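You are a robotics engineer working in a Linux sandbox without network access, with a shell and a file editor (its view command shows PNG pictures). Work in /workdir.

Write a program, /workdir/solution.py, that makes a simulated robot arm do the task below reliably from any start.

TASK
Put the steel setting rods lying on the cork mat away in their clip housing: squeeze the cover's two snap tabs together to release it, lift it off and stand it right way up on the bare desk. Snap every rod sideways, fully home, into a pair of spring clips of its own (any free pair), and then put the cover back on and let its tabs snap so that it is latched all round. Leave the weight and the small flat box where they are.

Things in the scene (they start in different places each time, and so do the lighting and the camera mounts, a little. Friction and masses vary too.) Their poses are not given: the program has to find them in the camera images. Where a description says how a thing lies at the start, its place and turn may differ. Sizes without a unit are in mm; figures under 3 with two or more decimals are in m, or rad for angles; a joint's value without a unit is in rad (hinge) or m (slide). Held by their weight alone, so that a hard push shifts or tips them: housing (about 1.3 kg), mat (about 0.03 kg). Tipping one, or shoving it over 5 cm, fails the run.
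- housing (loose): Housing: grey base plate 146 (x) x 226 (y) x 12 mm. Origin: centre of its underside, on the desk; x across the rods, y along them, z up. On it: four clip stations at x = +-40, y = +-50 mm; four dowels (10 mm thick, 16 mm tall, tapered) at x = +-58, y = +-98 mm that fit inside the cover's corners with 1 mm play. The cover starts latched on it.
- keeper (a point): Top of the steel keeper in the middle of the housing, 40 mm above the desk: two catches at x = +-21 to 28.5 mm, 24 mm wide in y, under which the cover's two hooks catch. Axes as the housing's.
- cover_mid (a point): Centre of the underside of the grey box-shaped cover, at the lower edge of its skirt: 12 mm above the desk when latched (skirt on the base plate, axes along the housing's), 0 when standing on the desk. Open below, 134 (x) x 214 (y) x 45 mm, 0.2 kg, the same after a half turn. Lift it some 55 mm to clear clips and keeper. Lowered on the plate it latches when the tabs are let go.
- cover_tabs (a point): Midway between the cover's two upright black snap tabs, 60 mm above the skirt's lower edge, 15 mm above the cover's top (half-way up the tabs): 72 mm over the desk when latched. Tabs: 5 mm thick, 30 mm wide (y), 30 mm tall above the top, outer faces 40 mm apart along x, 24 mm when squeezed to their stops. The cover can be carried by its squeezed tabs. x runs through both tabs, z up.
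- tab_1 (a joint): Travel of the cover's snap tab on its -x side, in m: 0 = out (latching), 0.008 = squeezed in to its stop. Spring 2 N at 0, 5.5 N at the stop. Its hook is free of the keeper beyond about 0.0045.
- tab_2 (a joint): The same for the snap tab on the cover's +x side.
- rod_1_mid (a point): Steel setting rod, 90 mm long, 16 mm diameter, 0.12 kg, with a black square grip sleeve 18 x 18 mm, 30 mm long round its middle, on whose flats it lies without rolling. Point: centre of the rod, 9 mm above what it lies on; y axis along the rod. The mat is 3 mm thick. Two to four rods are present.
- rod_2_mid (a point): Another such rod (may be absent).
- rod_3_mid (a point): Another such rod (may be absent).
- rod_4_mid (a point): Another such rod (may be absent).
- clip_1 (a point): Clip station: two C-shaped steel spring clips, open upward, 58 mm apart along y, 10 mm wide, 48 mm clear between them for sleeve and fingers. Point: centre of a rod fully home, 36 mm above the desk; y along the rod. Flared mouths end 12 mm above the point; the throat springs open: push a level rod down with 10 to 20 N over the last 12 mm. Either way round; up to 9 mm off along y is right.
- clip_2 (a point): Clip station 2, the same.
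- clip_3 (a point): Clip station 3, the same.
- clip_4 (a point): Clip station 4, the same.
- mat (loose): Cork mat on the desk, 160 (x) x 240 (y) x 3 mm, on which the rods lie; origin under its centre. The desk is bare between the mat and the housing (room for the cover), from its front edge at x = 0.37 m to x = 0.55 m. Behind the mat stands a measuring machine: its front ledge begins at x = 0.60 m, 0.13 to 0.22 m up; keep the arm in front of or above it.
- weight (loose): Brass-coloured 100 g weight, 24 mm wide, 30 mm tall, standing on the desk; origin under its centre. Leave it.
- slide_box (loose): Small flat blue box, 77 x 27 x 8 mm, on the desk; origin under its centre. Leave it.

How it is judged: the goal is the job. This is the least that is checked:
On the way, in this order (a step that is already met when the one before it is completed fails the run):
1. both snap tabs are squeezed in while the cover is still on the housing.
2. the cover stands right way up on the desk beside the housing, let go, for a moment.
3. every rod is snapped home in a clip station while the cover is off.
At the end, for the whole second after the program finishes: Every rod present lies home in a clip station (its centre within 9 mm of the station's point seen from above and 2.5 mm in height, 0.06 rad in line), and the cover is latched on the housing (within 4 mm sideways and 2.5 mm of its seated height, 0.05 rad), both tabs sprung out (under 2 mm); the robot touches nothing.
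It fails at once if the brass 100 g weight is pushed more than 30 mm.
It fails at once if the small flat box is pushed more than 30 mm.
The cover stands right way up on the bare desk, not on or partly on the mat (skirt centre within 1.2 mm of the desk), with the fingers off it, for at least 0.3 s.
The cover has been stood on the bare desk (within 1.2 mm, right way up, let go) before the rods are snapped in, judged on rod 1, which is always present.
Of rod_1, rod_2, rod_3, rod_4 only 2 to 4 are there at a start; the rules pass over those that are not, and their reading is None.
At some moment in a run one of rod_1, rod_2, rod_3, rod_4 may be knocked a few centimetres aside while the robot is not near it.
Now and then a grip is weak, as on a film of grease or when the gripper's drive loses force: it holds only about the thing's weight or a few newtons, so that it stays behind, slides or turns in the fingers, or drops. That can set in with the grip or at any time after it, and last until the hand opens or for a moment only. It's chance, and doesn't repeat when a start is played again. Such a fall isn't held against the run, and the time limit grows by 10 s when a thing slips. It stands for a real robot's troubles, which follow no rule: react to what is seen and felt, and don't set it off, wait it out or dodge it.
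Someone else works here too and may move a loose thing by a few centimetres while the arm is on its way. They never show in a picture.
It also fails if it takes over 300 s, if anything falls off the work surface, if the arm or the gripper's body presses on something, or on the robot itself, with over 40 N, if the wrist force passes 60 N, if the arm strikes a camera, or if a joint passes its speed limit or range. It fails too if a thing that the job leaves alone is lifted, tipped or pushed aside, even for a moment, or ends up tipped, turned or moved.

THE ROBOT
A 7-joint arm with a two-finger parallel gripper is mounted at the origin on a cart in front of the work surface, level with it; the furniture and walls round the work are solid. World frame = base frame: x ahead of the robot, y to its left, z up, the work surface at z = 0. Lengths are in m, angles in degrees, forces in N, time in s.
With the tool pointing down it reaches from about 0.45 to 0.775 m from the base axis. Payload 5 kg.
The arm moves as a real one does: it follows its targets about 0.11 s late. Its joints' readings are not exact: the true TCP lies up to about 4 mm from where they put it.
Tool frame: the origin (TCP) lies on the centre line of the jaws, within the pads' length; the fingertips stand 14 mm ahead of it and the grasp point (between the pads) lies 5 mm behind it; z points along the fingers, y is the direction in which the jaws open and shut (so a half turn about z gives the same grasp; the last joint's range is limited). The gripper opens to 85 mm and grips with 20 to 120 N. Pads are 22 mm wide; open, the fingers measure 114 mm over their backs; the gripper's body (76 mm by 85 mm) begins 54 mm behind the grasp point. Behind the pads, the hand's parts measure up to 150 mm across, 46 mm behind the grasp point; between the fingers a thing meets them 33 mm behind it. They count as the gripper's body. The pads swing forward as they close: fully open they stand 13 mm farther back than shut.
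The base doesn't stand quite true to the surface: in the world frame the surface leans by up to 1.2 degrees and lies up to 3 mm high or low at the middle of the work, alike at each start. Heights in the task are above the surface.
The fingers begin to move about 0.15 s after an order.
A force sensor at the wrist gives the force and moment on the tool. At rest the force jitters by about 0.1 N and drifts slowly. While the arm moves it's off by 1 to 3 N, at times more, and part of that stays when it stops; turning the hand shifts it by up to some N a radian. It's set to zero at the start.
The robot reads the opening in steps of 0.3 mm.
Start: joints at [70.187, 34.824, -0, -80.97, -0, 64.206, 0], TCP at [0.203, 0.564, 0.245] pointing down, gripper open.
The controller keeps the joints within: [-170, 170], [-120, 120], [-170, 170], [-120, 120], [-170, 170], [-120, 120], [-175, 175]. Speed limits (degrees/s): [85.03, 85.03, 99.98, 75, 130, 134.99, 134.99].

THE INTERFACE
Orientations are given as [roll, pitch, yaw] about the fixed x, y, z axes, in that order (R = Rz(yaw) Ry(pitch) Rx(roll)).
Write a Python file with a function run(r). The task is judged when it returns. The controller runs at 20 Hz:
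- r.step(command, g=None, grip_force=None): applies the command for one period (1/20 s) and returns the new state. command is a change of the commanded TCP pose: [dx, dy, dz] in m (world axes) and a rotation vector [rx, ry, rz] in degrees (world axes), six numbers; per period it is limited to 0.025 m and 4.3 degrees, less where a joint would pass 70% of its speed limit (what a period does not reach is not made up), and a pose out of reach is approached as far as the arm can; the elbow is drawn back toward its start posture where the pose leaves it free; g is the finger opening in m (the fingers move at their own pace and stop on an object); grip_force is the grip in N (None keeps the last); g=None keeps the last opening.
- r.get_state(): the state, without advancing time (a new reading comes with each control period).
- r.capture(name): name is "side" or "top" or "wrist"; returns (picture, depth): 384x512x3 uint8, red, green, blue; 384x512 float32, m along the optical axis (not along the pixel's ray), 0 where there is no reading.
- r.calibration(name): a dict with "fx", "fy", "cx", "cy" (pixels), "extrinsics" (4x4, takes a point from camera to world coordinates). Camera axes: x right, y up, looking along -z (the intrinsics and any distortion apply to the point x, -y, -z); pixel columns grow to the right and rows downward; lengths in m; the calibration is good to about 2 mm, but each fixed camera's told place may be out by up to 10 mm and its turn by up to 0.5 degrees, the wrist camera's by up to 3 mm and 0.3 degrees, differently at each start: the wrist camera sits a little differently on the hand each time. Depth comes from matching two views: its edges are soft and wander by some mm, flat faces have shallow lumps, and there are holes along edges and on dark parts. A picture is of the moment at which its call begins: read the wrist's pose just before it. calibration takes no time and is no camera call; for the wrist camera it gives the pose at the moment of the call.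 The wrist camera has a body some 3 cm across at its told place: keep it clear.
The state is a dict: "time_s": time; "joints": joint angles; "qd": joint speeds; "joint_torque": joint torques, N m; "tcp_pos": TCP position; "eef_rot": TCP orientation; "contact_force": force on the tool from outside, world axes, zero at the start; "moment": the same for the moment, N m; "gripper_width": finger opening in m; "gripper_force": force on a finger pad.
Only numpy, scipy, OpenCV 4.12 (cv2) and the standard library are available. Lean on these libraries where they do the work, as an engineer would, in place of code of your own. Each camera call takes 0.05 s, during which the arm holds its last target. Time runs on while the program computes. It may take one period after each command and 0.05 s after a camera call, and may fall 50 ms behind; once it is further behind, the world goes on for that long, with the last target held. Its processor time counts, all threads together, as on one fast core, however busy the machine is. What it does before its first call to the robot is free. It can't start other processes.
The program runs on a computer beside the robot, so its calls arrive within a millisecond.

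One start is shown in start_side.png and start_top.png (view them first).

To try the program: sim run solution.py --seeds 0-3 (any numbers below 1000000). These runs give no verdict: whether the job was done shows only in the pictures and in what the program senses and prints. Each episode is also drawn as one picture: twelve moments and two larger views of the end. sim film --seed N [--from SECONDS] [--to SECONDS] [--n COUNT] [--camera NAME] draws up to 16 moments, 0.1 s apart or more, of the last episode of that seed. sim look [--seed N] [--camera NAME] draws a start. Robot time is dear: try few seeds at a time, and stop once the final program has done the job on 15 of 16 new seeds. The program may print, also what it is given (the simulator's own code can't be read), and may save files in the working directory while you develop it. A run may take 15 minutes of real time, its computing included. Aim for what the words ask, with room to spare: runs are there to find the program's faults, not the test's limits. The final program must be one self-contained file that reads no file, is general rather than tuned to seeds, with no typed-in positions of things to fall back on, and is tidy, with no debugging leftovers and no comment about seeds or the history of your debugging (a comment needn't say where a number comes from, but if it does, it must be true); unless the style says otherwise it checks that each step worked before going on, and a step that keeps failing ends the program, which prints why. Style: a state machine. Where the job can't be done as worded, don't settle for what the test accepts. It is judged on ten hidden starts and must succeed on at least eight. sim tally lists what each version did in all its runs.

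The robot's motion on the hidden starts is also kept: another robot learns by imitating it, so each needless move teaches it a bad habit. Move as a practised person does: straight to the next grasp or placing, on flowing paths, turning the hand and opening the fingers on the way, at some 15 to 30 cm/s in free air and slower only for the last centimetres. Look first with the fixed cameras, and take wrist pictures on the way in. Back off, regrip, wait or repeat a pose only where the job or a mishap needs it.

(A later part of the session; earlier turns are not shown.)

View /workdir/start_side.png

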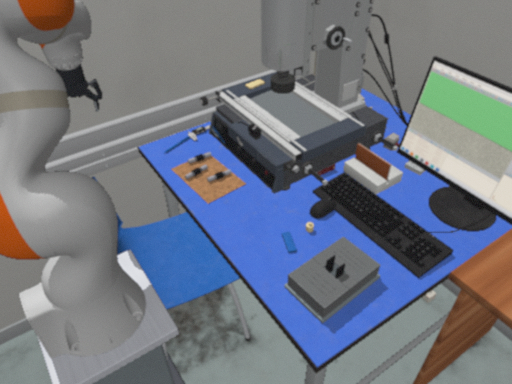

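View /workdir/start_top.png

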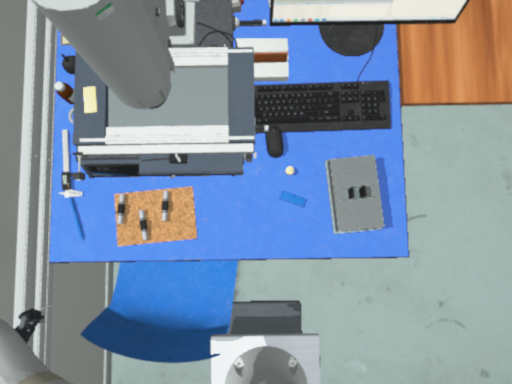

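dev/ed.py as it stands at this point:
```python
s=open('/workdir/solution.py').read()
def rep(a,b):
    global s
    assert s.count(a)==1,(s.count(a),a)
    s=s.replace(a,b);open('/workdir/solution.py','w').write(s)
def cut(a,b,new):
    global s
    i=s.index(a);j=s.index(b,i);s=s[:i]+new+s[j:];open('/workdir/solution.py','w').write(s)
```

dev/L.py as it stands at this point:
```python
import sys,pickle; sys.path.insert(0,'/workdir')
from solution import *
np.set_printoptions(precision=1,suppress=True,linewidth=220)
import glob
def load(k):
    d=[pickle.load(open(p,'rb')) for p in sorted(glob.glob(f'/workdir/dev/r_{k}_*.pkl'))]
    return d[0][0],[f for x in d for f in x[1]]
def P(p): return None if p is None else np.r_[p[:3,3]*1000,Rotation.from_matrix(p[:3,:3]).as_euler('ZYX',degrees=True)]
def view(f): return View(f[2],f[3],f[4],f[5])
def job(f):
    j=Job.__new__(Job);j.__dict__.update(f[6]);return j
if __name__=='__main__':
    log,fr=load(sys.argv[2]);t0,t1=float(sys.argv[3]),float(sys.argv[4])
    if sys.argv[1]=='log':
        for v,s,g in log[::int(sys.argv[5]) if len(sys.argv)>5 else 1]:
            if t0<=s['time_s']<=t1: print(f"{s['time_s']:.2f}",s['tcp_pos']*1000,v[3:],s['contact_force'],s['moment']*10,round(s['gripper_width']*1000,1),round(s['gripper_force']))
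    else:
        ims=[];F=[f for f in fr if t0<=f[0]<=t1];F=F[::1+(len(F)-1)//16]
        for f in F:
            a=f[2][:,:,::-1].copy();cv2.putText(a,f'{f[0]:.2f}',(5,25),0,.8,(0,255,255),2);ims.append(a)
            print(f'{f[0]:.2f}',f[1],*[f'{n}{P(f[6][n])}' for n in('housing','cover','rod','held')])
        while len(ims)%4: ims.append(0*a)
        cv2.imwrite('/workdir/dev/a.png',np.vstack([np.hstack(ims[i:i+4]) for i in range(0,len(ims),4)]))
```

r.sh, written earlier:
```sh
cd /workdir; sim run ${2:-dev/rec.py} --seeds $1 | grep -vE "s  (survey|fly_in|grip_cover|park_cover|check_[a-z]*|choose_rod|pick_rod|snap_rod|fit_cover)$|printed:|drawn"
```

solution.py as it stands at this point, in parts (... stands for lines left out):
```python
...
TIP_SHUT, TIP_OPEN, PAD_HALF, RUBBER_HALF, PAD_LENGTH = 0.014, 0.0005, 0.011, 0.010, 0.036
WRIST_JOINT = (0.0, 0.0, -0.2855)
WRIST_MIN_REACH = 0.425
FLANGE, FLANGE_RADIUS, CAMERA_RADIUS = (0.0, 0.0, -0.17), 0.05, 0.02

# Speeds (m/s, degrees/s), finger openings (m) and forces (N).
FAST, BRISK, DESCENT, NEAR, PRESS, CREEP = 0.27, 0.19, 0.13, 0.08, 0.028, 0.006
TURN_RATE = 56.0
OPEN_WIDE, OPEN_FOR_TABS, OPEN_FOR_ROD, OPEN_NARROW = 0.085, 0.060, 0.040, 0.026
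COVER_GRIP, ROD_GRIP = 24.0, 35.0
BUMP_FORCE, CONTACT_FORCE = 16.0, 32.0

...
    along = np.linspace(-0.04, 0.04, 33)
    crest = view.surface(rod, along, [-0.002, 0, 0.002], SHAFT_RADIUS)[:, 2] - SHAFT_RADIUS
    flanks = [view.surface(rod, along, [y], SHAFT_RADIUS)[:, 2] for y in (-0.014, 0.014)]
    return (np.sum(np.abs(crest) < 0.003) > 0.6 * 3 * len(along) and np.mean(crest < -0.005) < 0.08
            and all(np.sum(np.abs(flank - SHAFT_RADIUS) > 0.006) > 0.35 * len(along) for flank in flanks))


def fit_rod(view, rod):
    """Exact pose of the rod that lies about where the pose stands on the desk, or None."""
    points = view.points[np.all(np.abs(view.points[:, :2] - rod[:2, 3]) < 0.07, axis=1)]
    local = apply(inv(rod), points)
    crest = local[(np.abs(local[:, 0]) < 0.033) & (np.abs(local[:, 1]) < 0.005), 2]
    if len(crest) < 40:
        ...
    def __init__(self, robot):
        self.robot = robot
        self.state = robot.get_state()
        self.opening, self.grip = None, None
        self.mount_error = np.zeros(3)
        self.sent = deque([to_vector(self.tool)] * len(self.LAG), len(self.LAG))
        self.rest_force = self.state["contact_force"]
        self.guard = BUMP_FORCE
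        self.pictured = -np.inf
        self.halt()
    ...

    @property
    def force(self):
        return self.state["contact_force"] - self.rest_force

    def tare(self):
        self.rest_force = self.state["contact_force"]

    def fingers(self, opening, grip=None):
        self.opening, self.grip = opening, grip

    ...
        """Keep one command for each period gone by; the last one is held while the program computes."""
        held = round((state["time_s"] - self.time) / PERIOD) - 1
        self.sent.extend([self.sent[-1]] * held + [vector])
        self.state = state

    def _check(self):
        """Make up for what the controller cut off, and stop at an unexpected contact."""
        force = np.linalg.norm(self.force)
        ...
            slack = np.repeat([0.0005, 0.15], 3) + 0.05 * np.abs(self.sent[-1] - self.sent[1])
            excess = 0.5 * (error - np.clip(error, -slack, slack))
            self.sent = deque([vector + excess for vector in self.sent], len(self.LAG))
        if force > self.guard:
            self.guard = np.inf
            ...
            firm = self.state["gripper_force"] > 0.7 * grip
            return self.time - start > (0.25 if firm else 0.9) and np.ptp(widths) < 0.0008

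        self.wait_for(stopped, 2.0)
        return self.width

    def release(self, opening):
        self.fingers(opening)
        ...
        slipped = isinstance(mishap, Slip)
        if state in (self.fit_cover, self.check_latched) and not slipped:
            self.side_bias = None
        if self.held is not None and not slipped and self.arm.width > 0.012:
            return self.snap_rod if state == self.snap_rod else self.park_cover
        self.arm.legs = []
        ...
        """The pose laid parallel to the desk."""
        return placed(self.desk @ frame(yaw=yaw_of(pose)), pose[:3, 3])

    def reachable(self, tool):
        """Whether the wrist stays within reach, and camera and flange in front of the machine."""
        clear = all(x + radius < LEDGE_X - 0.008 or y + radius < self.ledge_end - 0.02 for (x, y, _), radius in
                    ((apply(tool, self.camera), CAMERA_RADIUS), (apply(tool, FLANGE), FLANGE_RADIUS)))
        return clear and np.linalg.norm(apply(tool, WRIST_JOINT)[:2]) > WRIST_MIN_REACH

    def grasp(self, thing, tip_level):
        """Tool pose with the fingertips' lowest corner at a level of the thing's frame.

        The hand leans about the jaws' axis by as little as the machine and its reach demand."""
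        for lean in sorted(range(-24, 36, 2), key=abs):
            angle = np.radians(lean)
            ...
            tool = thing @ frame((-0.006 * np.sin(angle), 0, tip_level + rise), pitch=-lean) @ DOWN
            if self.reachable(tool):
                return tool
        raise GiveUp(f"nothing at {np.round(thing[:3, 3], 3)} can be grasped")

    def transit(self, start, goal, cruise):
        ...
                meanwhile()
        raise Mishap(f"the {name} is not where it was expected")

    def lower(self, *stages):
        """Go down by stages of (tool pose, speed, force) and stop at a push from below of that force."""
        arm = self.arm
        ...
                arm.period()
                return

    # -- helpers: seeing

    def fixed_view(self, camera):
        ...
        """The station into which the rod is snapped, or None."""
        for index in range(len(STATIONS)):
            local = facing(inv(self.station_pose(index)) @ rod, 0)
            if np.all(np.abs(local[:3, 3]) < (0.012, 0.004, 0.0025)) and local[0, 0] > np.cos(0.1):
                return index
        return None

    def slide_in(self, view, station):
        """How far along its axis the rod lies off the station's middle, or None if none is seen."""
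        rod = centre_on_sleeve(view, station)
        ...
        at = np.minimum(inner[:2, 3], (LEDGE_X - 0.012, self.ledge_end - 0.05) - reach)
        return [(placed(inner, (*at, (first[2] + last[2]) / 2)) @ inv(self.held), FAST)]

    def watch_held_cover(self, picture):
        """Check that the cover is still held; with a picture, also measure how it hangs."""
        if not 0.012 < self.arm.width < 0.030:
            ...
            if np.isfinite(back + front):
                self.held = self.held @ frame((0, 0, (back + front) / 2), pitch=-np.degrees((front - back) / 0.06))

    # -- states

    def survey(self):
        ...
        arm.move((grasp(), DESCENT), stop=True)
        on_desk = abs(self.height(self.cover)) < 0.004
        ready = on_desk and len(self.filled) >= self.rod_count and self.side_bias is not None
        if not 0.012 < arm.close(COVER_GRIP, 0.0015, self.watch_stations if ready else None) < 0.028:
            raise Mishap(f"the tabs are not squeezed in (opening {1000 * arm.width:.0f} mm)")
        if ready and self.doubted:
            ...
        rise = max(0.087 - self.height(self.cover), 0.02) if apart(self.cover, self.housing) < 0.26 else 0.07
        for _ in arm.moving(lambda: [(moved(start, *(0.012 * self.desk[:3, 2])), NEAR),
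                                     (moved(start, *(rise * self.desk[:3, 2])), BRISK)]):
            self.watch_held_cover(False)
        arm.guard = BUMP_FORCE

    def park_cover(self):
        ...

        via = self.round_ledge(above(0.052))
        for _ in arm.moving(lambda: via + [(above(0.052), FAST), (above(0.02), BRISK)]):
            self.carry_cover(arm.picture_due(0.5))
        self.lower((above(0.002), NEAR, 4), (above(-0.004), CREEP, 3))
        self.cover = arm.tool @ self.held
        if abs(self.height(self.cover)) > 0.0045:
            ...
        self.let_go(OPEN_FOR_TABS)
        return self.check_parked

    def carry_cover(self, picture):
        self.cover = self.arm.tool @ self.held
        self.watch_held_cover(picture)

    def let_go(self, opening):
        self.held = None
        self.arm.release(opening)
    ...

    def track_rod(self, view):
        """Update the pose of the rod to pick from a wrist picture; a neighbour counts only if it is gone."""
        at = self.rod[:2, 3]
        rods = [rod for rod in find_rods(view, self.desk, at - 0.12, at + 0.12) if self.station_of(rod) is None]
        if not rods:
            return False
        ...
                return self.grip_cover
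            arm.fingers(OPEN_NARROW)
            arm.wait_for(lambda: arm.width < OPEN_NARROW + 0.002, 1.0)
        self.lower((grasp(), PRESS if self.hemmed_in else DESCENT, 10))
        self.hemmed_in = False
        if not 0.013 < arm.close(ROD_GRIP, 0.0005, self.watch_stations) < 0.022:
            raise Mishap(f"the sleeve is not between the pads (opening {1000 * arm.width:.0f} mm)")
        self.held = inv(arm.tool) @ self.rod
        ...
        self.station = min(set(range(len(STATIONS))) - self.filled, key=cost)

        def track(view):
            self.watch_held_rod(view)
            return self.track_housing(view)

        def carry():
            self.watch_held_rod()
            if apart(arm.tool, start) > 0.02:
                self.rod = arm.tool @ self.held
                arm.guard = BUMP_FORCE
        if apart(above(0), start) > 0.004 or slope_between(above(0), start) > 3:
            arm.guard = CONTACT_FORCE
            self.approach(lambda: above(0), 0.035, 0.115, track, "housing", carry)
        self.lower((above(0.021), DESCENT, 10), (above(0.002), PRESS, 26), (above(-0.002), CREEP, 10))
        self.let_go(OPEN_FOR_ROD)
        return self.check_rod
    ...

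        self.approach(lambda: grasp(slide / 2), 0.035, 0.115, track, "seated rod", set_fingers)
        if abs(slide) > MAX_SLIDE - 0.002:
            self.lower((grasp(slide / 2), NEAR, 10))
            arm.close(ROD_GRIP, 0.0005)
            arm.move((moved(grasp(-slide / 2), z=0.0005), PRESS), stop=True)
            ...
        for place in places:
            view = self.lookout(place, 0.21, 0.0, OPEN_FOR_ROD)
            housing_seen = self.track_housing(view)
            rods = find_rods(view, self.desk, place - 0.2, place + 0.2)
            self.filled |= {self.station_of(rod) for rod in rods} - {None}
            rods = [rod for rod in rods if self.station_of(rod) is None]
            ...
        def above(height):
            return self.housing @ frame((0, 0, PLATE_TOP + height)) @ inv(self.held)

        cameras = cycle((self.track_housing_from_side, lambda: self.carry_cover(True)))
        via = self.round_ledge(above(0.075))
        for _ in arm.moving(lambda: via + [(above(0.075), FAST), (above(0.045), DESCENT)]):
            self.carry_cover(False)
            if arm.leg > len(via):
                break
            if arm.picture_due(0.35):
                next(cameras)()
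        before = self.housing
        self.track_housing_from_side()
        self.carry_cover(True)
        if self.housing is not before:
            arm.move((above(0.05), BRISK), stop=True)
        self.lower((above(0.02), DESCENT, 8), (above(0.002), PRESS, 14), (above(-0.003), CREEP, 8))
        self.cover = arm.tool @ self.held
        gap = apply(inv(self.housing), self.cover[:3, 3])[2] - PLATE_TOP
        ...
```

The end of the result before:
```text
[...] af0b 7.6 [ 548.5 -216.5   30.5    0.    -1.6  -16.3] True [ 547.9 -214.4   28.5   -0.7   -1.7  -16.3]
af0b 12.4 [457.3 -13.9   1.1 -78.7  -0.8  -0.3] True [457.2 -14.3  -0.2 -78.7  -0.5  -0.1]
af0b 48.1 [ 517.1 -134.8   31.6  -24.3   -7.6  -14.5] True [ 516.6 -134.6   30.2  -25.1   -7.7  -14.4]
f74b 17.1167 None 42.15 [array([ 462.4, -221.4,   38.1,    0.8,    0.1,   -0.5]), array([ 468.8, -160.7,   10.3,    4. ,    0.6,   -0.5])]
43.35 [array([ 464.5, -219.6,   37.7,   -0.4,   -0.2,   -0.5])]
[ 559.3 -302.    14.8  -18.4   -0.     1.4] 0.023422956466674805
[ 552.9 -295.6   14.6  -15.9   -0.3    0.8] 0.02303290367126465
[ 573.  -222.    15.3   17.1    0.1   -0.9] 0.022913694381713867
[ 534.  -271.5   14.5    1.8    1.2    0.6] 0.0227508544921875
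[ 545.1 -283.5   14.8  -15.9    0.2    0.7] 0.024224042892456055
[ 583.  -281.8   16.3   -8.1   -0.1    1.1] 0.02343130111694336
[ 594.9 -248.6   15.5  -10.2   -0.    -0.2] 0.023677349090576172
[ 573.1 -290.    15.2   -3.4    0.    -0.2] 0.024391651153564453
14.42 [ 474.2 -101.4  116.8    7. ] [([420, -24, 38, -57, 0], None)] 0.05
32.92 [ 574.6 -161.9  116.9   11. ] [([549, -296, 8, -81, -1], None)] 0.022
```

```bash
cd /workdir/dev; python3 - <<'E'
from ed import *
cut("    return (np.sum(np.abs(crest)","\n\n\ndef fit_rod",'''    below = [np.sum(flank < 0.002) / len(along) for flank in flanks]
    level = [np.sum(np.abs(flank - SHAFT_RADIUS) < 0.004) / len(along) for flank in flanks]
    walled = [np.sum((flank > 0.014) & (flank < 0.045)) / len(along) for flank in flanks]
    return (np.sum(np.abs(crest) < 0.003) > 0.6 * 3 * len(along) and np.mean(crest < -0.005) < 0.08
            and max(below) > 0.35 and min(np.add(below, walled)) > 0.35 and max(level) < 0.3)''')
E
cat > t8.py <<'E'
from L import *
for k in sys.argv[1:]:
  log,fr=load(k);n=0
  for f in fr[4:]:
    if f[1]=='wrist':
        j=job(f);v=view(f);c=f[5][:2,3];rods=find_rods(v,j.desk,c-.2,c+.2);n+=len(rods)
        odd=[P(r)[:5].round().astype(int).tolist() for r in rods if j.station_of(r) is None and not(r[1,3]>.12 and r[2,3]<.014)]
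        if odd: print(k,round(f[0],2),odd,j.held is not None)
  print(k,n)
E
python3 t8.py 99eb efd5 ec64 adfa f74b 1aa0 914a d129
```

```text
99eb 29
efd5 33.75 [[602, -271, 38, -19, 0]] True
efd5 43.1 [[580, -380, 9, -18, 0]] True
efd5 36
ec64 17.15 [[597, -247, 7, -4, 0]] False
ec64 11
adfa 12
f74b 14.12 [[515, 15, 53, -64, 2]] True
f74b 15.57 [[545, 22, 7, 70, 1]] False
f74b 15.92 [[546, 23, 7, 69, 1]] False
f74b 16.27 [[546, 23, 7, 69, 1]] False
f74b 16.62 [[545, 22, 8, 70, 1]] False
f74b 17.12 [[545, 23, 8, 69, 1]] False
f74b 21.07 [[545, 22, 8, 69, 0]] False
f74b 21.42 [[545, 22, 8, 69, 0]] False
f74b 21.72 [[545, 23, 8, 70, 0]] False
f74b 30.6 [[545, 22, 8, 70, 1]] True
f74b 35.5 [[545, 23, 7, 69, 1]] False
f74b 35.85 [[545, 22, 7, 69, 1]] False
f74b 36.2 [[546, 23, 8, 70, 0]] False
f74b 36.55 [[545, 22, 8, 69, 1]] False
f74b 37.05 [[545, 23, 8, 70, 1]] False
f74b 40.6 [[469, -180, 20, -18, -7]] True
f74b 42.15 [[469, -161, 10, 4, 1]] False
f74b 47.6 [[468, -161, 10, 4, 1]] False
f74b 53.05 [[468, -161, 10, 4, 0]] False
f74b 58.5 [[468, -161, 10, 4, 0]] False
f74b 63.95 [[468, -161, 10, 4, 0]] False
f74b 39
1aa0 14.21 [[591, -30, 13, -21, 1]] True
1aa0 15
914a 21
d129 21
```

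```bash
cd /workdir/dev; python3 - <<'E'
from ed import *
rep("< (0.012, 0.004, 0.0025)) and local[0, 0] > np.cos(0.1)","< (0.012, 0.008, 0.0025)) and local[0, 0] > np.cos(0.15)")
rep('''    def slide_in(self''','''    def rods_near(self, view, place, distance):
        """The rods that a wrist picture shows round a place; an edge of plate or cover is not one."""
        def buried(rod, thing, box):
            x, y, z = apply(inv(thing), rod[:3, 3])
            return abs(x) < box[0] + 0.004 and abs(y) < box[1] + 0.004 and z < box[3] + 0.004

        return [rod for rod in find_rods(view, self.desk, place - distance, place + distance)
                if not buried(rod, self.housing, PLATE) and not buried(rod, self.cover, COVER)]

    def slide_in(self''')
rep('''        at = self.rod[:2, 3]
        rods = [rod for rod in find_rods(view, self.desk, at - 0.12, at + 0.12) if''','''        rods = [rod for rod in self.rods_near(view, self.rod[:2, 3], 0.13) if''')
rep("rods = find_rods(view, self.desk, place - 0.2, place + 0.2)","rods = self.rods_near(view, place, 0.2)")
E
sh r.sh 20-21 dev/injA.py | grep -v drift;  sh r.sh 23-23 dev/injB.py| grep -v drift; sh r.sh 24-24 dev/injC.py| grep -v drift
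```

```text
seed 20: ran (44.33 s, 0.08 s of it while the program computed)
  peaks (forces smoothed over 0.04 s; joint_speed as a share of its limit): {'wrist_N': 25.07, 'joint_speed': 0.59}
       INJECT drop 13.5 [0.488 0.059 0.114]
      14.1 s  snap_rod failed: the rod slipped from the fingers
      14.1 s  search_rods
       INJECT drop 27.9 [ 0.463 -0.166  0.116]
      28.4 s  snap_rod failed: the rod slipped from the fingers
      28.4 s  search_rods
    done: 2 rods home, cover +0.1 mm from seated, tabs 40.5 mm apart
    rec f74b c1.0 w-2.0 w0.0 w1.0 wNone c1.0 w1.0 w-2.0 w1.0 w1.0
seed 21: stopped at 16.57 s: the arm or the gripper's body pressed on something with over 40 N (gripper body on vms_c28) (16.57 s)
  peaks (forces smoothed over 0.04 s; joint_speed as a share of its limit): {'wrist_N': 61.28, 'joint_speed': 0.69}
       INJECT drop 13.55 [0.495 0.059 0.115]
      14.1 s  snap_rod failed: the rod slipped from the fingers
      14.1 s  search_rods
2 run
seed 23: stopped at 70.75 s: the force at the wrist passed 60 N (70.75 s, 0.1 s of it while the program computed)
  peaks (forces smoothed over 0.04 s; joint_speed as a share of its limit): {'wrist_N': 61.7, 'joint_speed': 0.59}; upsets: ['rod_4 knocked at 37.7 s']
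       INJECT drop 6.0 [ 0.584 -0.239  0.118]
       6.2 s  park_cover failed: the cover slipped from the fingers
       6.2 s  search_cover
       INJECT drop 11.0 [ 0.519 -0.092  0.134]
      11.2 s  park_cover failed: the cover slipped from the fingers
      11.2 s  search_cover
       INJECT drop 55.25 [ 0.515 -0.088  0.141]
      55.5 s  fit_cover failed: the cover slipped from the fingers
      55.5 s  search_cover
      62.2 s  search_rods
       INJECT drop 70.1 [ 0.579 -0.238  0.14 ]
1 run
seed 24: ran (51.43 s, 0.07 s of it while the program computed)
  peaks (forces smoothed over 0.04 s; joint_speed as a share of its limit): {'wrist_N': 21.37, 'joint_speed': 0.58}; upsets: ['rod_2 knocked at 32.8 s']
       gate back-off 4.35 cover True 53.5
       gate back-off 12.15 rod True 45.4
       gate back-off 21.5 rod False 0.0
       gate back-off 22.2 rod True 36.5
       gate back-off 32.55 rod False 0.0
       gate back-off 33.3 rod True 35.8
    done: 3 rods home, cover +0.2 mm from seated, tabs 40.5 mm apart
    rec ad7d c-1.0 w0.0 w1.0 c1.0 w0.0 w1.0 w1.0 w1.0 c1.0 w0.0 w0.0 w1.0 w1.0 w1.0 w1.0
1 run
```

```bash
cd /workdir/dev; python3 - <<'E'
from ed import *
cut("    def reachable(self","    def grasp(self",'''    def reachable(self, tool):
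        """Whether the wrist stays within reach, and the hand and its camera clear of the machine."""
        for centre, radius in HAND + [(self.camera, CAMERA_RADIUS)]:
            x, y, z = apply(tool, centre)
            front = LEDGE_X - 0.008 if z + radius > 0.11 else LEDGE_X + 0.005
            if x + radius > front and y + radius > self.ledge_end:
                return False
        return np.linalg.norm(apply(tool, WRIST_JOINT)[:2]) > WRIST_MIN_REACH

''')
rep("FLANGE, FLANGE_RADIUS, CAMERA_RADIUS = (0.0, 0.0, -0.17), 0.05, 0.02\n","""CAMERA_RADIUS = 0.02
HAND = [((0, 0, -0.17), 0.05), ((0, 0, -0.11), 0.045)] + [     # as balls: flange, body, finger linkages
    ((0, y, z), 0.022) for y in (-0.05, 0.05) for z in (-0.05, -0.09)]
""")
rep('raise GiveUp(f"nothing at {np.round(thing[:3, 3], 3)} can be grasped")','raise GiveUp(f"the hand cannot get to {np.round(thing[:3, 3], 3)} without touching the machine or leaving its reach")')
cut("    def lower(self","    # -- helpers: seeing",'''    def lower(self, above, stages, remeasure=None):
        """Go down by stages of (height, speed, force), and stop at a push from below of that force.

        If the grip wavers on the way, the held thing may have slid: measure it anew and go on gently."""
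        arm = self.arm
        arm.guard = np.inf
        stages = [stage for stage in stages[:-1] if above(stage[0])[2, 3] < arm.lead[2]] + stages[-1:]
        for _ in arm.moving(lambda: [(above(height), speed) for height, speed, _ in stages], stop=True):
            limit = next((force for height, _, force in stages if arm.tool[2, 3] > above(height)[2, 3]), stages[-1][2])
            if arm.force[2] > limit or np.linalg.norm(arm.force) > limit + 12:
                arm.halt()
                arm.period()
                return
            if remeasure and arm.wavered:
                arm.halt()
                remeasure()
                return self.lower(above, [(height, min(speed, 2 * CREEP), force) for height, speed, force in stages])

''')
rep("self.lower((above(0.002), NEAR, 4), (above(-0.004), CREEP, 3))","self.lower(above, [(0.002, NEAR, 4), (-0.004, CREEP, 3)], self.measure_held_cover)")
rep("self.lower((above(0.021), DESCENT, 10), (above(0.002), PRESS, 26), (above(-0.002), CREEP, 10))","self.lower(above, [(0.021, DESCENT, 10), (0.002, PRESS, 26), (-0.002, CREEP, 10)],\n                   lambda: self.measure_held_rod(arm.picture(\"wrist\")))")
rep("self.lower((above(0.02), DESCENT, 8), (above(0.002), PRESS, 14), (above(-0.003), CREEP, 8))","self.lower(above, [(0.02, DESCENT, 8), (0.002, PRESS, 14), (-0.003, CREEP, 8)], self.measure_held_cover)")
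rep("self.lower((grasp(), PRESS if self.hemmed_in else DESCENT, 10))","self.lower(lambda _: grasp(), [(0, PRESS / 2 if self.hemmed_in else DESCENT, 10)])")
rep("self.lower((grasp(slide / 2), NEAR, 10))","self.lower(lambda _: grasp(slide / 2), [(0, NEAR, 10)])")
cut("    def watch_held_cover(","    # -- states",'''    def feel_cover(self):
        """Keep the held cover's pose up to date, and notice if the fingers have closed on nothing."""
        if self.arm.width < EMPTY:
            raise Slip("the cover slipped from the fingers")
        self.cover = self.arm.tool @ self.held

    def measure_held_cover(self):
        """Measure how the cover hangs by its tabs."""
        view = self.arm.picture("wrist")
        cover = fit_top(view, view.tool @ self.held, COVER, 0.03)
        if cover is None:
            raise Slip("the cover is no longer in the hand")
        held = inv(view.tool) @ cover
        tabs = (0, 0, (COVER_TOP + TAB_TOP) / 2)
        shift = apply(self.held, tabs) - apply(held, tabs)
        self.held = moved(held, shift[0], shift[1])
        self.arm.wavered = False

    def feel_rod(self):
        if self.arm.width < EMPTY:
            raise Slip("the rod slipped from the fingers")

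    def measure_held_rod(self, view):
        """Measure how high and how level the rod sits between the pads."""
        self.feel_rod()
        back, front = shaft_rise(view, view.tool @ self.held, 0.014)
        if np.isfinite(back + front):
            self.held = self.held @ frame((0, 0, (back + front) / 2), pitch=-np.degrees((front - back) / 0.06))
            self.arm.wavered = False

''')
rep("            self.watch_held_cover(False)\n","            self.feel_cover()\n")
rep("            self.carry_cover(arm.picture_due(0.5))\n","            self.feel_cover()\n            if arm.picture_due(0.5):\n                self.measure_held_cover()\n")
cut("    def carry_cover(","    def let_go","")
rep("lambda: self.carry_cover(True)))","self.measure_held_cover))")
rep("            self.carry_cover(False)\n","            self.feel_cover()\n")
rep("        self.carry_cover(True)\n","        self.measure_held_cover()\n")
rep("            self.watch_held_rod(view)\n","            self.measure_held_rod(view)\n")
rep("            self.watch_held_rod()\n","            self.feel_rod()\n")
rep("self.arm.width > 0.012:","self.arm.width > EMPTY:")
rep("if not 0.012 < arm.close(COVER","if not EMPTY < arm.close(COVER")
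rep("if not 0.013 < arm.close(ROD","if not EMPTY < arm.close(ROD")
rep("COVER_GRIP, ROD_GRIP =","EMPTY = 0.012                   # fingers nearer together than this hold nothing\nCOVER_GRIP, ROD_GRIP =")
rep("        self.opening, self.grip = None, None\n","        self.opening, self.grip = None, None\n        self.wavered = False            # whether the grip has been felt to weaken\n")
rep("        self.state = state\n","        self.state = state\n        self.wavered |= self.grip is not None and state[\"gripper_force\"] < 0.5 * self.grip\n")
rep("        self.wait_for(stopped, 2.0)\n","        self.wait_for(stopped, 2.0)\n        self.wavered = False\n")
cut("    def tare(self)","    def fingers","")
rep("        self.rest_force = self.state[\"contact_force\"]\n        self.guard","        self.guard")
rep('self.state["contact_force"] - self.rest_force','self.state["contact_force"]')
E
sh r.sh 21-21 dev/injA.py | grep -v drift; sh r.sh 27-27 dev/injA.py | grep -v drift;  sh r.sh 23-23 dev/injB.py| grep -v drift; sed -n '/^class Job/,$p' ../solution.py
```

```text
seed 21: ran (16.85 s)
  peaks (forces smoothed over 0.04 s; joint_speed as a share of its limit): {'wrist_N': 22.77, 'joint_speed': 0.59}
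       INJECT drop 13.55 [0.495 0.059 0.115]
      14.1 s  snap_rod failed: the rod slipped from the fingers
      14.1 s  search_rods
    giving up the hand cannot get to [ 0.609 -0.019  0.008] without touching the machine or leaving its reach
    rec 1aa0 
1 run
seed 27: ran (48.87 s, 0.12 s of it while the program computed)
  peaks (forces smoothed over 0.04 s; joint_speed as a share of its limit): {'wrist_N': 22.63, 'joint_speed': 0.63}
       INJECT drop 13.55 [0.507 0.05  0.113]
      14.1 s  snap_rod failed: the rod slipped from the fingers
      14.1 s  search_rods
       INJECT drop 28.55 [ 0.574 -0.135  0.115]
      29.1 s  snap_rod failed: the rod slipped from the fingers
      29.1 s  search_rods
      32.7 s  pick_rod failed: the sleeve is not between the pads (opening 23 mm)
      32.7 s  search_rods
      36.4 s  pick_rod failed: the sleeve is not between the pads (opening 23 mm)
      36.4 s  search_rods
      40.1 s  pick_rod failed: the sleeve is not between the pads (opening 23 mm)
      40.1 s  search_rods
      43.8 s  pick_rod failed: the sleeve is not between the pads (opening 23 mm)
      43.8 s  search_rods
      47.5 s  pick_rod failed: the sleeve is not between the pads (opening 23 mm)
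    giving up pick_rod failed 5 times, last because: the sleeve is not between the pads (opening 23 mm)
    rec fe54 c1.0 w1.0 w1.0 wNone wNone wNone wNone wNone
1 run
seed 23: ran (85.53 s, 0.28 s of it while the program computed)
  peaks (forces smoothed over 0.04 s; joint_speed as a share of its limit): {'wrist_N': 26.94, 'joint_speed': 0.6}; upsets: ['rod_4 knocked at 36.3 s']
       INJECT drop 6.0 [ 0.584 -0.239  0.118]
       6.7 s  park_cover failed: the cover is no longer in the hand
       6.7 s  search_cover
       INJECT drop 12.05 [ 0.523 -0.1    0.135]
       INJECT drop 51.85 [ 0.516 -0.089  0.141]
      52.6 s  fit_cover failed: the cover is no longer in the hand
      52.6 s  search_cover
      59.7 s  search_rods
       INJECT drop 67.55 [ 0.58  -0.239  0.14 ]
      70.0 s  fit_cover failed: the cover stopped 18 mm above the plate
      73.8 s  search_rods
    done: 4 rods home, cover +0.1 mm from seated, tabs 42.5 mm apart
    rec 594d c-1.0 w-1.0 w-1.0 c2.0 w-1.0 w2.0 w-1.0 w2.0 c0.0 w-0.0 w-1.0 w2.0 w1.0 w-1.0 w2.0 c2.0 w-0.0 w-1.0 w1.0 w2.0 w1.0 w-1.0 w3.0 w2.0 w0.0 w-1.0 w1.0 w2.0 w1.0 w-1.0 w3.0 w3.0 w0.0 w-1.0 w2.0 w3.0 w1.0 w-1.0 w3.0 w3.0
1 run
class Job:
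    """The state machine. Each state is a method that returns the next one."""

    TRIES = 5

    def __init__(self, robot):
        self.arm = Arm(robot)
        self.desk = np.eye(4)
        self.housing = self.cover = self.spot = self.mat = None
        self.held = None                # pose of the held thing in the tool frame
        self.camera = None              # place of the wrist camera in the tool frame
        self.ledge_end = None           # y at which the measuring machine ends
        self.clutter = np.zeros((0, 2))
        self.side_bias = None           # the housing as the side camera sees it, against where it is
        self.top_shift = np.zeros(2)    # the top camera's error, as the wrist camera finds it
        self.rod = None                 # the rod to pick next
        self.hemmed_in = False          # whether something lies close beside that rod
        self.cover_moves = 0            # how often the cover has been moved out of a rod's way
        self.rod_count = 0
        self.station = None
        self.filled = set()             # stations with a rod in them
        self.doubted = set()            # filled stations that look disturbed from afar
        self.inspected = set()          # those of them that the wrist camera has been back to

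    def run(self):
        state, failures = self.survey, {}
        while state:
            print(f"{self.arm.time:6.1f} s  {state.__name__}")
            try:
                self.arm.guard = BUMP_FORCE
                state = state()
            except Mishap as mishap:
                print(f"{self.arm.time:6.1f} s  {state.__name__} failed: {mishap}")
                key = (state.__name__, len(self.filled))
                failures[key] = failures.get(key, 0) + 1
                if failures[key] >= self.TRIES:
                    raise GiveUp(f"{state.__name__} failed {self.TRIES} times, last because: {mishap}")
                state = self.recovery(state, mishap)

    def recovery(self, state, mishap):
        """The state that follows a failed one."""
        if isinstance(mishap, Bump):
            self.arm.guard = np.inf
            back = 0.003 * self.arm.force / np.linalg.norm(self.arm.force)
            self.arm.halt()
            self.arm.move((moved(self.arm.tool, *back), NEAR), stop=True)
        slipped = isinstance(mishap, Slip)
        if state in (self.fit_cover, self.check_latched) and not slipped:
            self.side_bias = None
        if self.held is not None and not slipped and self.arm.width > EMPTY:
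            return self.snap_rod if state == self.snap_rod else self.park_cover
        self.arm.legs = []
        if state == self.check_rod or (state == self.snap_rod and self.height(self.rod) < 0.02):
            self.let_go(OPEN_FOR_ROD)
            return self.pick_rod
        if state in (self.pick_rod, self.snap_rod, self.centre_rod, self.search_rods):
            return self.search_rods
        return self.search_cover

    # -- helpers: poses and routes

    def height(self, pose):
        return apply(inv(self.desk), pose[:3, 3])[2]

    def at_height(self, pose, height):
        return moved(pose, z=height - self.height(pose))

    def flat(self, pose):
        """The pose laid parallel to the desk."""
        return placed(self.desk @ frame(yaw=yaw_of(pose)), pose[:3, 3])

    def reachable(self, tool):
        """Whether the wrist stays within reach, and the hand and its camera clear of the machine."""
        for centre, radius in HAND + [(self.camera, CAMERA_RADIUS)]:
            x, y, z = apply(tool, centre)
            front = LEDGE_X - 0.008 if z + radius > 0.11 else LEDGE_X + 0.005
            if x + radius > front and y + radius > self.ledge_end:
                return False
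        return np.linalg.norm(apply(tool, WRIST_JOINT)[:2]) > WRIST_MIN_REACH

    def grasp(self, thing, tip_level):
        """Tool pose with the fingertips' lowest corner at a level of the thing's frame.

        The hand leans about the jaws' axis by as little as the machine and its reach demand."""
        for lean in sorted(range(-24, 36, 2), key=abs):
            angle = np.radians(lean)
            rise = TIP_SHUT * np.cos(angle) + PAD_HALF * abs(np.sin(angle))
            tool = thing @ frame((-0.006 * np.sin(angle), 0, tip_level + rise), pitch=-lean) @ DOWN
            if self.reachable(tool):
                return tool
        raise GiveUp(f"the hand cannot get to {np.round(thing[:3, 3], 3)} without touching the machine or leaving its reach")

    def transit(self, start, goal, cruise):
        """Legs from one tool pose to another: up, across at a safe height, round the machine, down."""
        way = goal[:2, 3] - start[:2, 3]
        distance = np.linalg.norm(way)
        first, last = to_vector(start), to_vector(goal)

        def between(share, height):
            return self.at_height(to_pose(first + share * (last - first)), height)

        low, end = self.height(start), self.height(goal)
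        if distance < 0.05:
            cruise = max(end, low)
        cruise = max(cruise, end)
        ramp = min(0.4, 0.5 * abs(cruise - low) / max(distance, 1e-6))
        legs = [(self.at_height(start, max(low, min(cruise, low + 0.045))), BRISK), (between(ramp, cruise), FAST)]
        descent = 1 - min(0.4, (cruise - end) / max(distance, 1e-6))
        share = np.clip((self.ledge_end - 0.04 - start[1, 3]) / way[1], ramp, descent) if way[1] else ramp
        corner = between(share, cruise)
        if ramp < share < descent:
            vector = to_vector(corner)
            vector[0] = min(vector[0], LANE_X)
            vector[4] = max(vector[4], -LANE_LEAN)
            corner = to_pose(vector)
        return legs + [(corner, FAST), (between(descent, cruise), FAST), (goal, FAST)]

    def approach(self, goal, gate, cruise, track, name, meanwhile=lambda: None):
        """Fly to a gate above the goal, steering by wrist pictures.

        The hand passes the gate without stopping if a last picture shows the goal about where it was.
        If the picture does not show it, the hand draws up and back, so that the fingers hide less."""
        arm = self.arm
        start = arm.lead_pose

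        def above(height):
            return moved(goal(), *(height * self.desk[:3, 2]))

        for _ in arm.moving(lambda: self.transit(start, above(gate + 0.025), cruise) + [(above(gate), DESCENT)]):
            meanwhile()
            if apart(arm.tool, goal()) < 0.17 and arm.picture_due(0.25):
                track(arm.picture("wrist"))
        height = gate
        for _ in range(6):
            before = goal()
            seen = track(arm.picture("wrist"))
            change = apart(before, goal()) + 0.001 * abs(yaw_of(inv(before) @ goal()))
            if seen and height == gate and change < 0.012:
                if change > 0.003:
                    arm.move((above(gate), NEAR / 2))
                return
            if seen:
                legs, height = [(above(height + 0.01), BRISK), (above(gate), BRISK)], gate
            else:
                height += 0.04
                legs = [(moved(above(height), *(-0.045 * goal()[:2, 0])), BRISK)]
            for _ in arm.moving(lambda: legs, stop=True):
                meanwhile()
        raise Mishap(f"the {name} is not where it was expected")

    def lower(self, above, stages, remeasure=None):
        """Go down by stages of (height, speed, force), and stop at a push from below of that force.

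        If the grip wavers on the way, the held thing may have slid: measure it anew and go on gently."""
        arm = self.arm
        arm.guard = np.inf
        stages = [stage for stage in stages[:-1] if above(stage[0])[2, 3] < arm.lead[2]] + stages[-1:]
        for _ in arm.moving(lambda: [(above(height), speed) for height, speed, _ in stages], stop=True):
            limit = next((force for height, _, force in stages if arm.tool[2, 3] > above(height)[2, 3]), stages[-1][2])
            if arm.force[2] > limit or np.linalg.norm(arm.force) > limit + 12:
                arm.halt()
                arm.period()
                return
            if remeasure and arm.wavered:
                arm.halt()
                remeasure()
                return self.lower(above, [(height, min(speed, 2 * CREEP), force) for height, speed, force in stages])

    # -- helpers: seeing

    def fixed_view(self, camera):
        view = self.arm.picture(camera)
        if camera == "top":
            view.pose[:2, 3] += self.top_shift
        view.level_with(self.desk)
        return view

    def track_cover(self, view):
        """Update the cover's pose (and the housing's, if it is on it) from a wrist picture."""
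        cover = self.cover
        for search in (0.06, 0.006):
            on_housing = self.cover_on_housing()
            boxes = [COVER, PLATE_UNDER_COVER] if on_housing else [COVER]
            cover, (sides, ends) = fit_outline(view, cover, boxes, search)
            cover = fit_top(view, cover, COVER, 0.025) if min(sides, ends) >= 6 and sides + ends >= 24 else None
            if cover is None:
                return False
            if slope_between(cover, self.desk) < 1.0:
                cover = self.flat(cover)
        self.cover = cover
        if on_housing:
            self.housing = facing(self.flat(cover), 0) @ frame((0, 0, -PLATE_TOP))
        return True

    def cover_on_housing(self):
        return abs(self.height(self.cover) - PLATE_TOP) < 0.006 and apart(self.cover, self.housing) < 0.01

    def track_housing(self, view):
        """Update the open housing's pose from a wrist picture; returns whether the pose is now sure.

        A slanting view, or one without an end of the plate, counts only if it shows a change."""
        housing, (sides, ends) = fit_outline(view, self.housing, [PLATE])
        top = fit_top(view, housing, PLATE, 0.005) if sides >= 6 and sides + ends >= 24 else None
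        if top is None:
            return False
        change = inv(self.housing) @ housing
        slanting = abs(apply(inv(housing), view.pose[:3, 3])[1]) > PLATE[1]
        if slanting and apart(housing, self.housing) < 0.012:
            return False
        if ends < 6 and abs(change[1, 3]) < 0.0025 and abs(yaw_of(change)) < 1.5:
            return True
        housing = moved(housing, z=top[2, 3] - housing[2, 3])
        if apart(housing, self.housing) < 0.004:
            housing = placed(housing, (housing[:3, 3] + self.housing[:3, 3]) / 2)
        self.housing = housing
        return ends >= 6 and not slanting

    def station_pose(self, index):
        return self.housing @ frame(STATIONS[index])

    def station_of(self, rod):
        """The station into which the rod is snapped, or None."""
        for index in range(len(STATIONS)):
            local = facing(inv(self.station_pose(index)) @ rod, 0)
            if np.all(np.abs(local[:3, 3]) < (0.012, 0.008, 0.0025)) and local[0, 0] > np.cos(0.15):
                return index
        return None

    def rods_near(self, view, place, distance):
        """The rods that a wrist picture shows round a place; an edge of plate or cover is not one."""
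        def buried(rod, thing, box):
            x, y, z = apply(inv(thing), rod[:3, 3])
            return abs(x) < box[0] + 0.004 and abs(y) < box[1] + 0.004 and z < box[3] + 0.004

        return [rod for rod in find_rods(view, self.desk, place - distance, place + distance)
                if not buried(rod, self.housing, PLATE) and not buried(rod, self.cover, COVER)]

    def slide_in(self, view, station):
        """How far along its axis the rod lies off the station's middle, or None if none is seen."""
        rod = centre_on_sleeve(view, station)
        return None if rod is None else (inv(station) @ rod)[0, 3]

    def watch_stations(self):
        """With the arm out of the way, check with both fixed cameras that no seated rod has been knocked."""
        slides = {index: [] for index in self.filled - self.inspected}
        for camera in ("top", "side") if slides else ():
            view = self.fixed_view(camera)
            housing, (sides, ends) = fit_outline(view, self.housing, [PLATE])
            for index in slides if sides >= 30 and ends >= 15 else ():
                slides[index].append(self.slide_in(view, housing @ frame(STATIONS[index]) @ frame((0, 0, -0.002))))
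        for index, readings in slides.items():
            found = [slide for slide in readings if slide is not None]
< truncated lines 297-474 >
...         (moved(start, *(rise * self.desk[:3, 2])), BRISK)]):
            self.feel_cover()
        arm.guard = BUMP_FORCE

    def park_cover(self):
        """Stand the cover on the bare desk and let go."""
        arm = self.arm
        arm.guard = CONTACT_FORCE
        self.side_bias = None
        if self.spot is None or apart(self.cover, self.housing) < 0.1:
            self.spot = self.choose_spot()
        self.lift_cover()

        def above(height):
            return self.spot @ frame((0, 0, height)) @ inv(self.held)

        via = self.round_ledge(above(0.052))
        for _ in arm.moving(lambda: via + [(above(0.052), FAST), (above(0.02), BRISK)]):
            self.feel_cover()
            if arm.picture_due(0.5):
                self.measure_held_cover()
        self.lower(above, [(0.002, NEAR, 4), (-0.004, CREEP, 3)], self.measure_held_cover)
        self.cover = arm.tool @ self.held
        if abs(self.height(self.cover)) > 0.0045:
            self.spot = None
            raise Mishap("the cover came to rest on something")
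        self.let_go(OPEN_FOR_TABS)
        return self.check_parked

    def let_go(self, opening):
        self.held = None
        self.arm.release(opening)

    def rise_and_look(self, rise):
        """Start drawing the open hand straight up and take a wrist picture as it leaves."""
        arm = self.arm
        arm.guard = CONTACT_FORCE
        goal = moved(arm.lead_pose, *(rise * self.desk[:3, 2]))
        for _ in arm.moving(lambda: [(goal, BRISK)]):
            if arm.way_left < 0.042:
                break
        return arm.picture("wrist")

    def cover_level(self, view):
        """Height and slope of the cover against the desk beside it in the same picture."""
        cover, beside = fit_top(view, self.cover, COVER, 0.02), view.desk_points(self.desk)
        if cover is None:
            raise Mishap("the cover is not where it was put")
        desk = plane_frame(fit_plane(beside, 0.002)[0]) if len(beside) > 300 else self.desk
        return (inv(desk) @ cover)[2, 3], slope_between(cover, desk)

    def check_parked(self):
        """Make sure that the cover stands flat on the desk itself."""
        height, slope = self.cover_level(self.rise_and_look(0.07))
        if abs(height) > 0.001 or slope > 0.6:
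            self.spot = None
            raise Mishap(f"the cover does not stand flat on the desk ({1000 * height:.1f} mm, {slope:.1f} degrees)")
        return self.choose_rod

    def choose_rod(self):
        """Pick out the nearest loose rod from above, or go on to the cover when all are home."""
        rods = self.rods_from_above()
        self.rod_count = min(len(STATIONS), max(self.rod_count, len(self.filled) + len(rods)))
        if self.hemmed_in:
            return self.pick_rod
        if self.doubted:
            return self.centre_rod
        if len(self.filled) >= self.rod_count:
            return self.grip_cover if self.side_bias is not None else self.search_rods
        if not rods:
            return self.search_rods
        self.rod = min(rods, key=lambda rod: apart(rod, self.housing))
        return self.pick_rod

    def seen_empty(self, view, rod):
        """Whether the picture clearly shows that no rod lies at the pose."""
        points = view.surface(rod, np.linspace(-0.03, 0.03, 13), np.linspace(-0.012, 0.012, 7), SHAFT_RADIUS)
        return np.sum(points[:, 2] < 0) > 80

    def track_rod(self, view):
        """Update the pose of the rod to pick from a wrist picture; a neighbour counts only if it is gone."""
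        rods = [rod for rod in self.rods_near(view, self.rod[:2, 3], 0.13) if self.station_of(rod) is None]
        if not rods:
            return False
        rod = min(rods, key=lambda rod: apart(rod, self.rod))
        if apart(rod, self.rod) > 0.035 and not self.seen_empty(view, self.rod):
            return False
        level = abs(rod[:3, 0] @ self.desk[:3, 2]) < 0.05
        self.rod = facing(self.flat(rod) if level else rod, yaw_of(self.rod))
        self.hemmed_in = not room_for_fingers(view, self.rod)
        return True

    def pick_rod(self):
        """Come down round the sleeve, following it with the wrist camera, and grip it."""
        arm = self.arm
        start = arm.lead_pose

        def grasp():
            return self.grasp(self.rod, -SLEEVE_HALF + 0.003)

        def set_fingers():
            if apart(arm.tool, start) > 0.06 or apart(arm.tool, self.rod) < 0.1:
                arm.fingers(OPEN_FOR_ROD)

        def gap_to(thing, box):
            return np.max(np.abs(apply(inv(thing), self.rod[:3, 3])[:2]) - box[:2])

        clear = TAB_TOP if gap_to(self.cover, COVER) < 0.05 else 0.05 if gap_to(self.housing, PLATE) < 0.05 else 0.0
        self.approach(grasp, max(0.03, clear + 0.015 - self.height(self.rod)), 0.115, self.track_rod, "rod", set_fingers)
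        if self.hemmed_in:
            if 0 < gap_to(self.cover, COVER) < 0.04 and self.cover_moves < self.TRIES:
                self.spot, self.cover_moves = None, self.cover_moves + 1
                return self.grip_cover
            arm.fingers(OPEN_NARROW)
            arm.wait_for(lambda: arm.width < OPEN_NARROW + 0.002, 1.0)
        self.lower(lambda _: grasp(), [(0, PRESS / 2 if self.hemmed_in else DESCENT, 10)])
        self.hemmed_in = False
        if not EMPTY < arm.close(ROD_GRIP, 0.0005, self.watch_stations) < 0.022:
            raise Mishap(f"the sleeve is not between the pads (opening {1000 * arm.width:.0f} mm)")
        self.held = inv(arm.tool) @ self.rod
        self.held[1, 3] = 0.0
        return self.snap_rod

    def snap_rod(self):
        """Carry the rod to a free station and press it home."""
        arm = self.arm
        start = arm.lead_pose
        self.side_bias = None
        leaning = abs(start[2, 0]) > 0.1

        def above(height, index=None):
            index = self.station if index is None else index
            outward = np.sign(STATIONS[index][0]) * (0.003 if self.doubted else 0.001)
            return self.station_pose(index) @ frame((outward, 0, height)) @ inv(self.held)

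        def cost(index):
            tool = above(0, index)
            if not self.reachable(tool):
                return 10.0
            if apart(tool, start) < 0.02:
                return -1.0
            return apart(tool, start) + 0.2 * (leaning != (STATIONS[index][0] > 0))

        self.station = min(set(range(len(STATIONS))) - self.filled, key=cost)

        def track(view):
            self.measure_held_rod(view)
            return self.track_housing(view)

        def carry():
            self.feel_rod()
            if apart(arm.tool, start) > 0.02:
                self.rod = arm.tool @ self.held
                arm.guard = BUMP_FORCE

        if apart(above(0), start) > 0.004 or slope_between(above(0), start) > 3:
            arm.guard = CONTACT_FORCE
            self.approach(lambda: above(0), 0.035, 0.115, track, "housing", carry)
        self.lower(above, [(0.021, DESCENT, 10), (0.002, PRESS, 26), (-0.002, CREEP, 10)],
                   lambda: self.measure_held_rod(arm.picture("wrist")))
        self.let_go(OPEN_FOR_ROD)
        return self.check_rod

    def check_rod(self):
        """Make sure that both ends of the rod are down in their clips."""
        view = self.rise_and_look(0.068)
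        self.track_housing(view)
        station = self.station_pose(self.station)
        rise = shaft_rise(view, station, 0.02)
        if not np.all(np.abs(rise) < 0.002):
            self.filled.discard(self.station)
            self.rod = station @ frame((0, 0, 0.007))
            raise Mishap(f"the rod is not home (its ends stand {np.round(1000 * rise, 1)} mm high)")
        self.filled.add(self.station)
        slide = self.slide_in(view, station)
        if slide is not None and abs(slide) > MAX_SLIDE and self.station not in self.inspected:
            self.doubted.add(self.station)
        self.match_side_camera()
        return self.choose_rod

    def centre_rod(self):
        """Go back to a seated rod that has been knocked along its axis and slide it to the middle."""
        arm = self.arm
        self.station = self.doubted.pop()
        self.inspected.add(self.station)
        self.filled.discard(self.station)
        self.side_bias, self.rod, slide = None, None, 0.0

        def grasp(along):
            return self.grasp(self.station_pose(self.station) @ frame((along, 0, 0)), -SLEEVE_HALF + 0.002)

        def track(view):
            nonlocal slide
            seen = self.slide_in(view, self.station_pose(self.station)) if self.track_housing(view) else None
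            slide = slide if seen is None else seen
            return seen is not None and np.all(np.abs(shaft_rise(view, self.station_pose(self.station), 0.02)) < 0.002)

        def set_fingers():
            if apart(arm.tool, self.housing) < 0.15:
                arm.fingers(OPEN_FOR_ROD)

        self.approach(lambda: grasp(slide / 2), 0.035, 0.115, track, "seated rod", set_fingers)
        if abs(slide) > MAX_SLIDE - 0.002:
            self.lower(lambda _: grasp(slide / 2), [(0, NEAR, 10)])
            arm.close(ROD_GRIP, 0.0005)
            arm.move((moved(grasp(-slide / 2), z=0.0005), PRESS), stop=True)
            arm.release(OPEN_FOR_ROD)
        return self.check_rod

    def match_side_camera(self):
        """Once all rods are home, learn how the side camera sees the housing that the wrist camera just saw."""
        if len(self.filled) >= self.rod_count:
            seen, (sides, ends) = fit_outline(self.fixed_view("side"), self.housing, [PLATE], 0.04)
            self.side_bias = seen @ inv(self.housing) if sides >= 15 and ends >= 8 else None

    def lookout(self, place, height, yaw, opening):
        """Let go, and take a wrist picture from high above a place."""
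        arm = self.arm
        arm.guard = CONTACT_FORCE
        arm.legs = []
        self.let_go(max(opening, arm.width))
        start = arm.lead_pose
        farthest = LANE_X if place[1] > self.ledge_end - 0.08 else 0.66
        goal = self.desk @ frame((np.clip(place[0], 0.45, farthest), place[1], height), yaw) @ DOWN
        for _ in arm.moving(lambda: self.transit(start, goal, height), stop=True):
            if self.height(arm.tool) > 0.12:
                arm.fingers(OPEN_WIDE)
        return arm.picture("wrist")

    def search_rods(self):
        """Look for a stray rod where it was last, then over the whole work area."""
        self.hemmed_in = False
        places = [self.housing[:2, 3], np.array([LEDGE_X + 0.03, self.ledge_end - 0.1]), self.cover[:2, 3],
                  self.mat - (0, 0.08), self.mat + (0, 0.08)]
        if len(self.filled) < self.rod_count and self.rod is not None and apart(self.rod, self.housing) > 0.08:
            places.insert(0, self.rod[:2, 3])
        for place in places:
            view = self.lookout(place, 0.21, 0.0, OPEN_FOR_ROD)
            housing_seen = self.track_housing(view)
            rods = self.rods_near(view, place, 0.2)
            self.filled |= {self.station_of(rod) for rod in rods} - {None}
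            rods = [rod for rod in rods if self.station_of(rod) is None]
            if rods:
                self.rod = max(rods, key=lambda rod: (room_for_fingers(view, rod), -np.linalg.norm(rod[:2, 3] - place)))
                return self.pick_rod
            if housing_seen:
                self.match_side_camera()
                if self.side_bias is not None:
                    return self.choose_rod
        raise Mishap("a rod is missing" if len(self.filled) < self.rod_count else "the housing is not to be seen")

    def search_cover(self):
        """Look for the cover where it was last, then over the housing and its place on the desk."""
        for thing in (self.cover, self.housing, self.spot):
            if thing is None:
                continue
            place = thing[:2, 3]
            view = self.lookout(place, 0.27, yaw_of(facing(thing, -45)), OPEN_FOR_TABS)
            cover = find_cover(view, self.desk, place - 0.25, place + 0.25)
            if cover is not None:
                self.cover = cover
                if self.track_cover(view):
                    return self.grip_cover
        raise Mishap("the cover is not to be seen")

    def track_housing_from_side(self):
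        """Follow the housing with the side camera while the cover blocks the wrist camera."""
        seen, (sides, ends) = fit_outline(self.fixed_view("side"), self.side_bias @ self.housing, [PLATE])
        seen = inv(self.side_bias) @ seen
        corner = PLATE[:2] + (0,)
        if sides >= 15 and ends >= 8 and np.linalg.norm(apply(seen, corner) - apply(self.housing, corner)) > 0.004:
            self.housing = seen

    def fit_cover(self):
        """Lower the cover over the dowels onto the plate and let the tabs go."""
        arm = self.arm
        self.lift_cover()

        def above(height):
            return self.housing @ frame((0, 0, PLATE_TOP + height)) @ inv(self.held)

        cameras = cycle((self.track_housing_from_side, self.measure_held_cover))
        via = self.round_ledge(above(0.075))
        for _ in arm.moving(lambda: via + [(above(0.075), FAST), (above(0.045), DESCENT)]):
            self.feel_cover()
            if arm.leg > len(via):
                break
            if arm.picture_due(0.35):
                next(cameras)()
        before = self.housing
        self.track_housing_from_side()
        self.measure_held_cover()
        if self.housing is not before:
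            arm.move((above(0.05), BRISK), stop=True)
        self.lower(above, [(0.02, DESCENT, 8), (0.002, PRESS, 14), (-0.003, CREEP, 8)], self.measure_held_cover)
        self.cover = arm.tool @ self.held
        gap = apply(inv(self.housing), self.cover[:3, 3])[2] - PLATE_TOP
        if gap > 0.003:
            raise Mishap(f"the cover stopped {1000 * gap:.0f} mm above the plate")
        self.let_go(OPEN_FOR_TABS)
        return self.check_latched

    def check_latched(self):
        """Draw the hand up and make sure that the cover is seated all round with both tabs out."""
        self.arm.guard = CONTACT_FORCE
        self.arm.move((moved(self.arm.lead_pose, *(0.07 * self.desk[:3, 2])), BRISK), stop=True)
        view = self.arm.picture("wrist")
        if not self.track_cover(view):
            raise Mishap("the cover is not to be seen on the housing")
        height, slope = self.cover_level(view)
        gap, span = height - PLATE_TOP, tab_span(view, self.cover)
        if abs(gap) > 0.0012 or slope > 0.6 or span < TAB_SPAN - 0.003:
            raise Mishap(f"the cover is not latched ({1000 * gap:.1f} mm high, tabs {1000 * span:.1f} mm apart)")
        print(f"done: {len(self.filled)} rods home, cover {1000 * gap:+.1f} mm from seated, "
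              f"tabs {1000 * span:.1f} mm apart")
        return None


def run(r):
    try:
        Job(r).run()
    except GiveUp as reason:
        print(f"giving up: {reason}")
```

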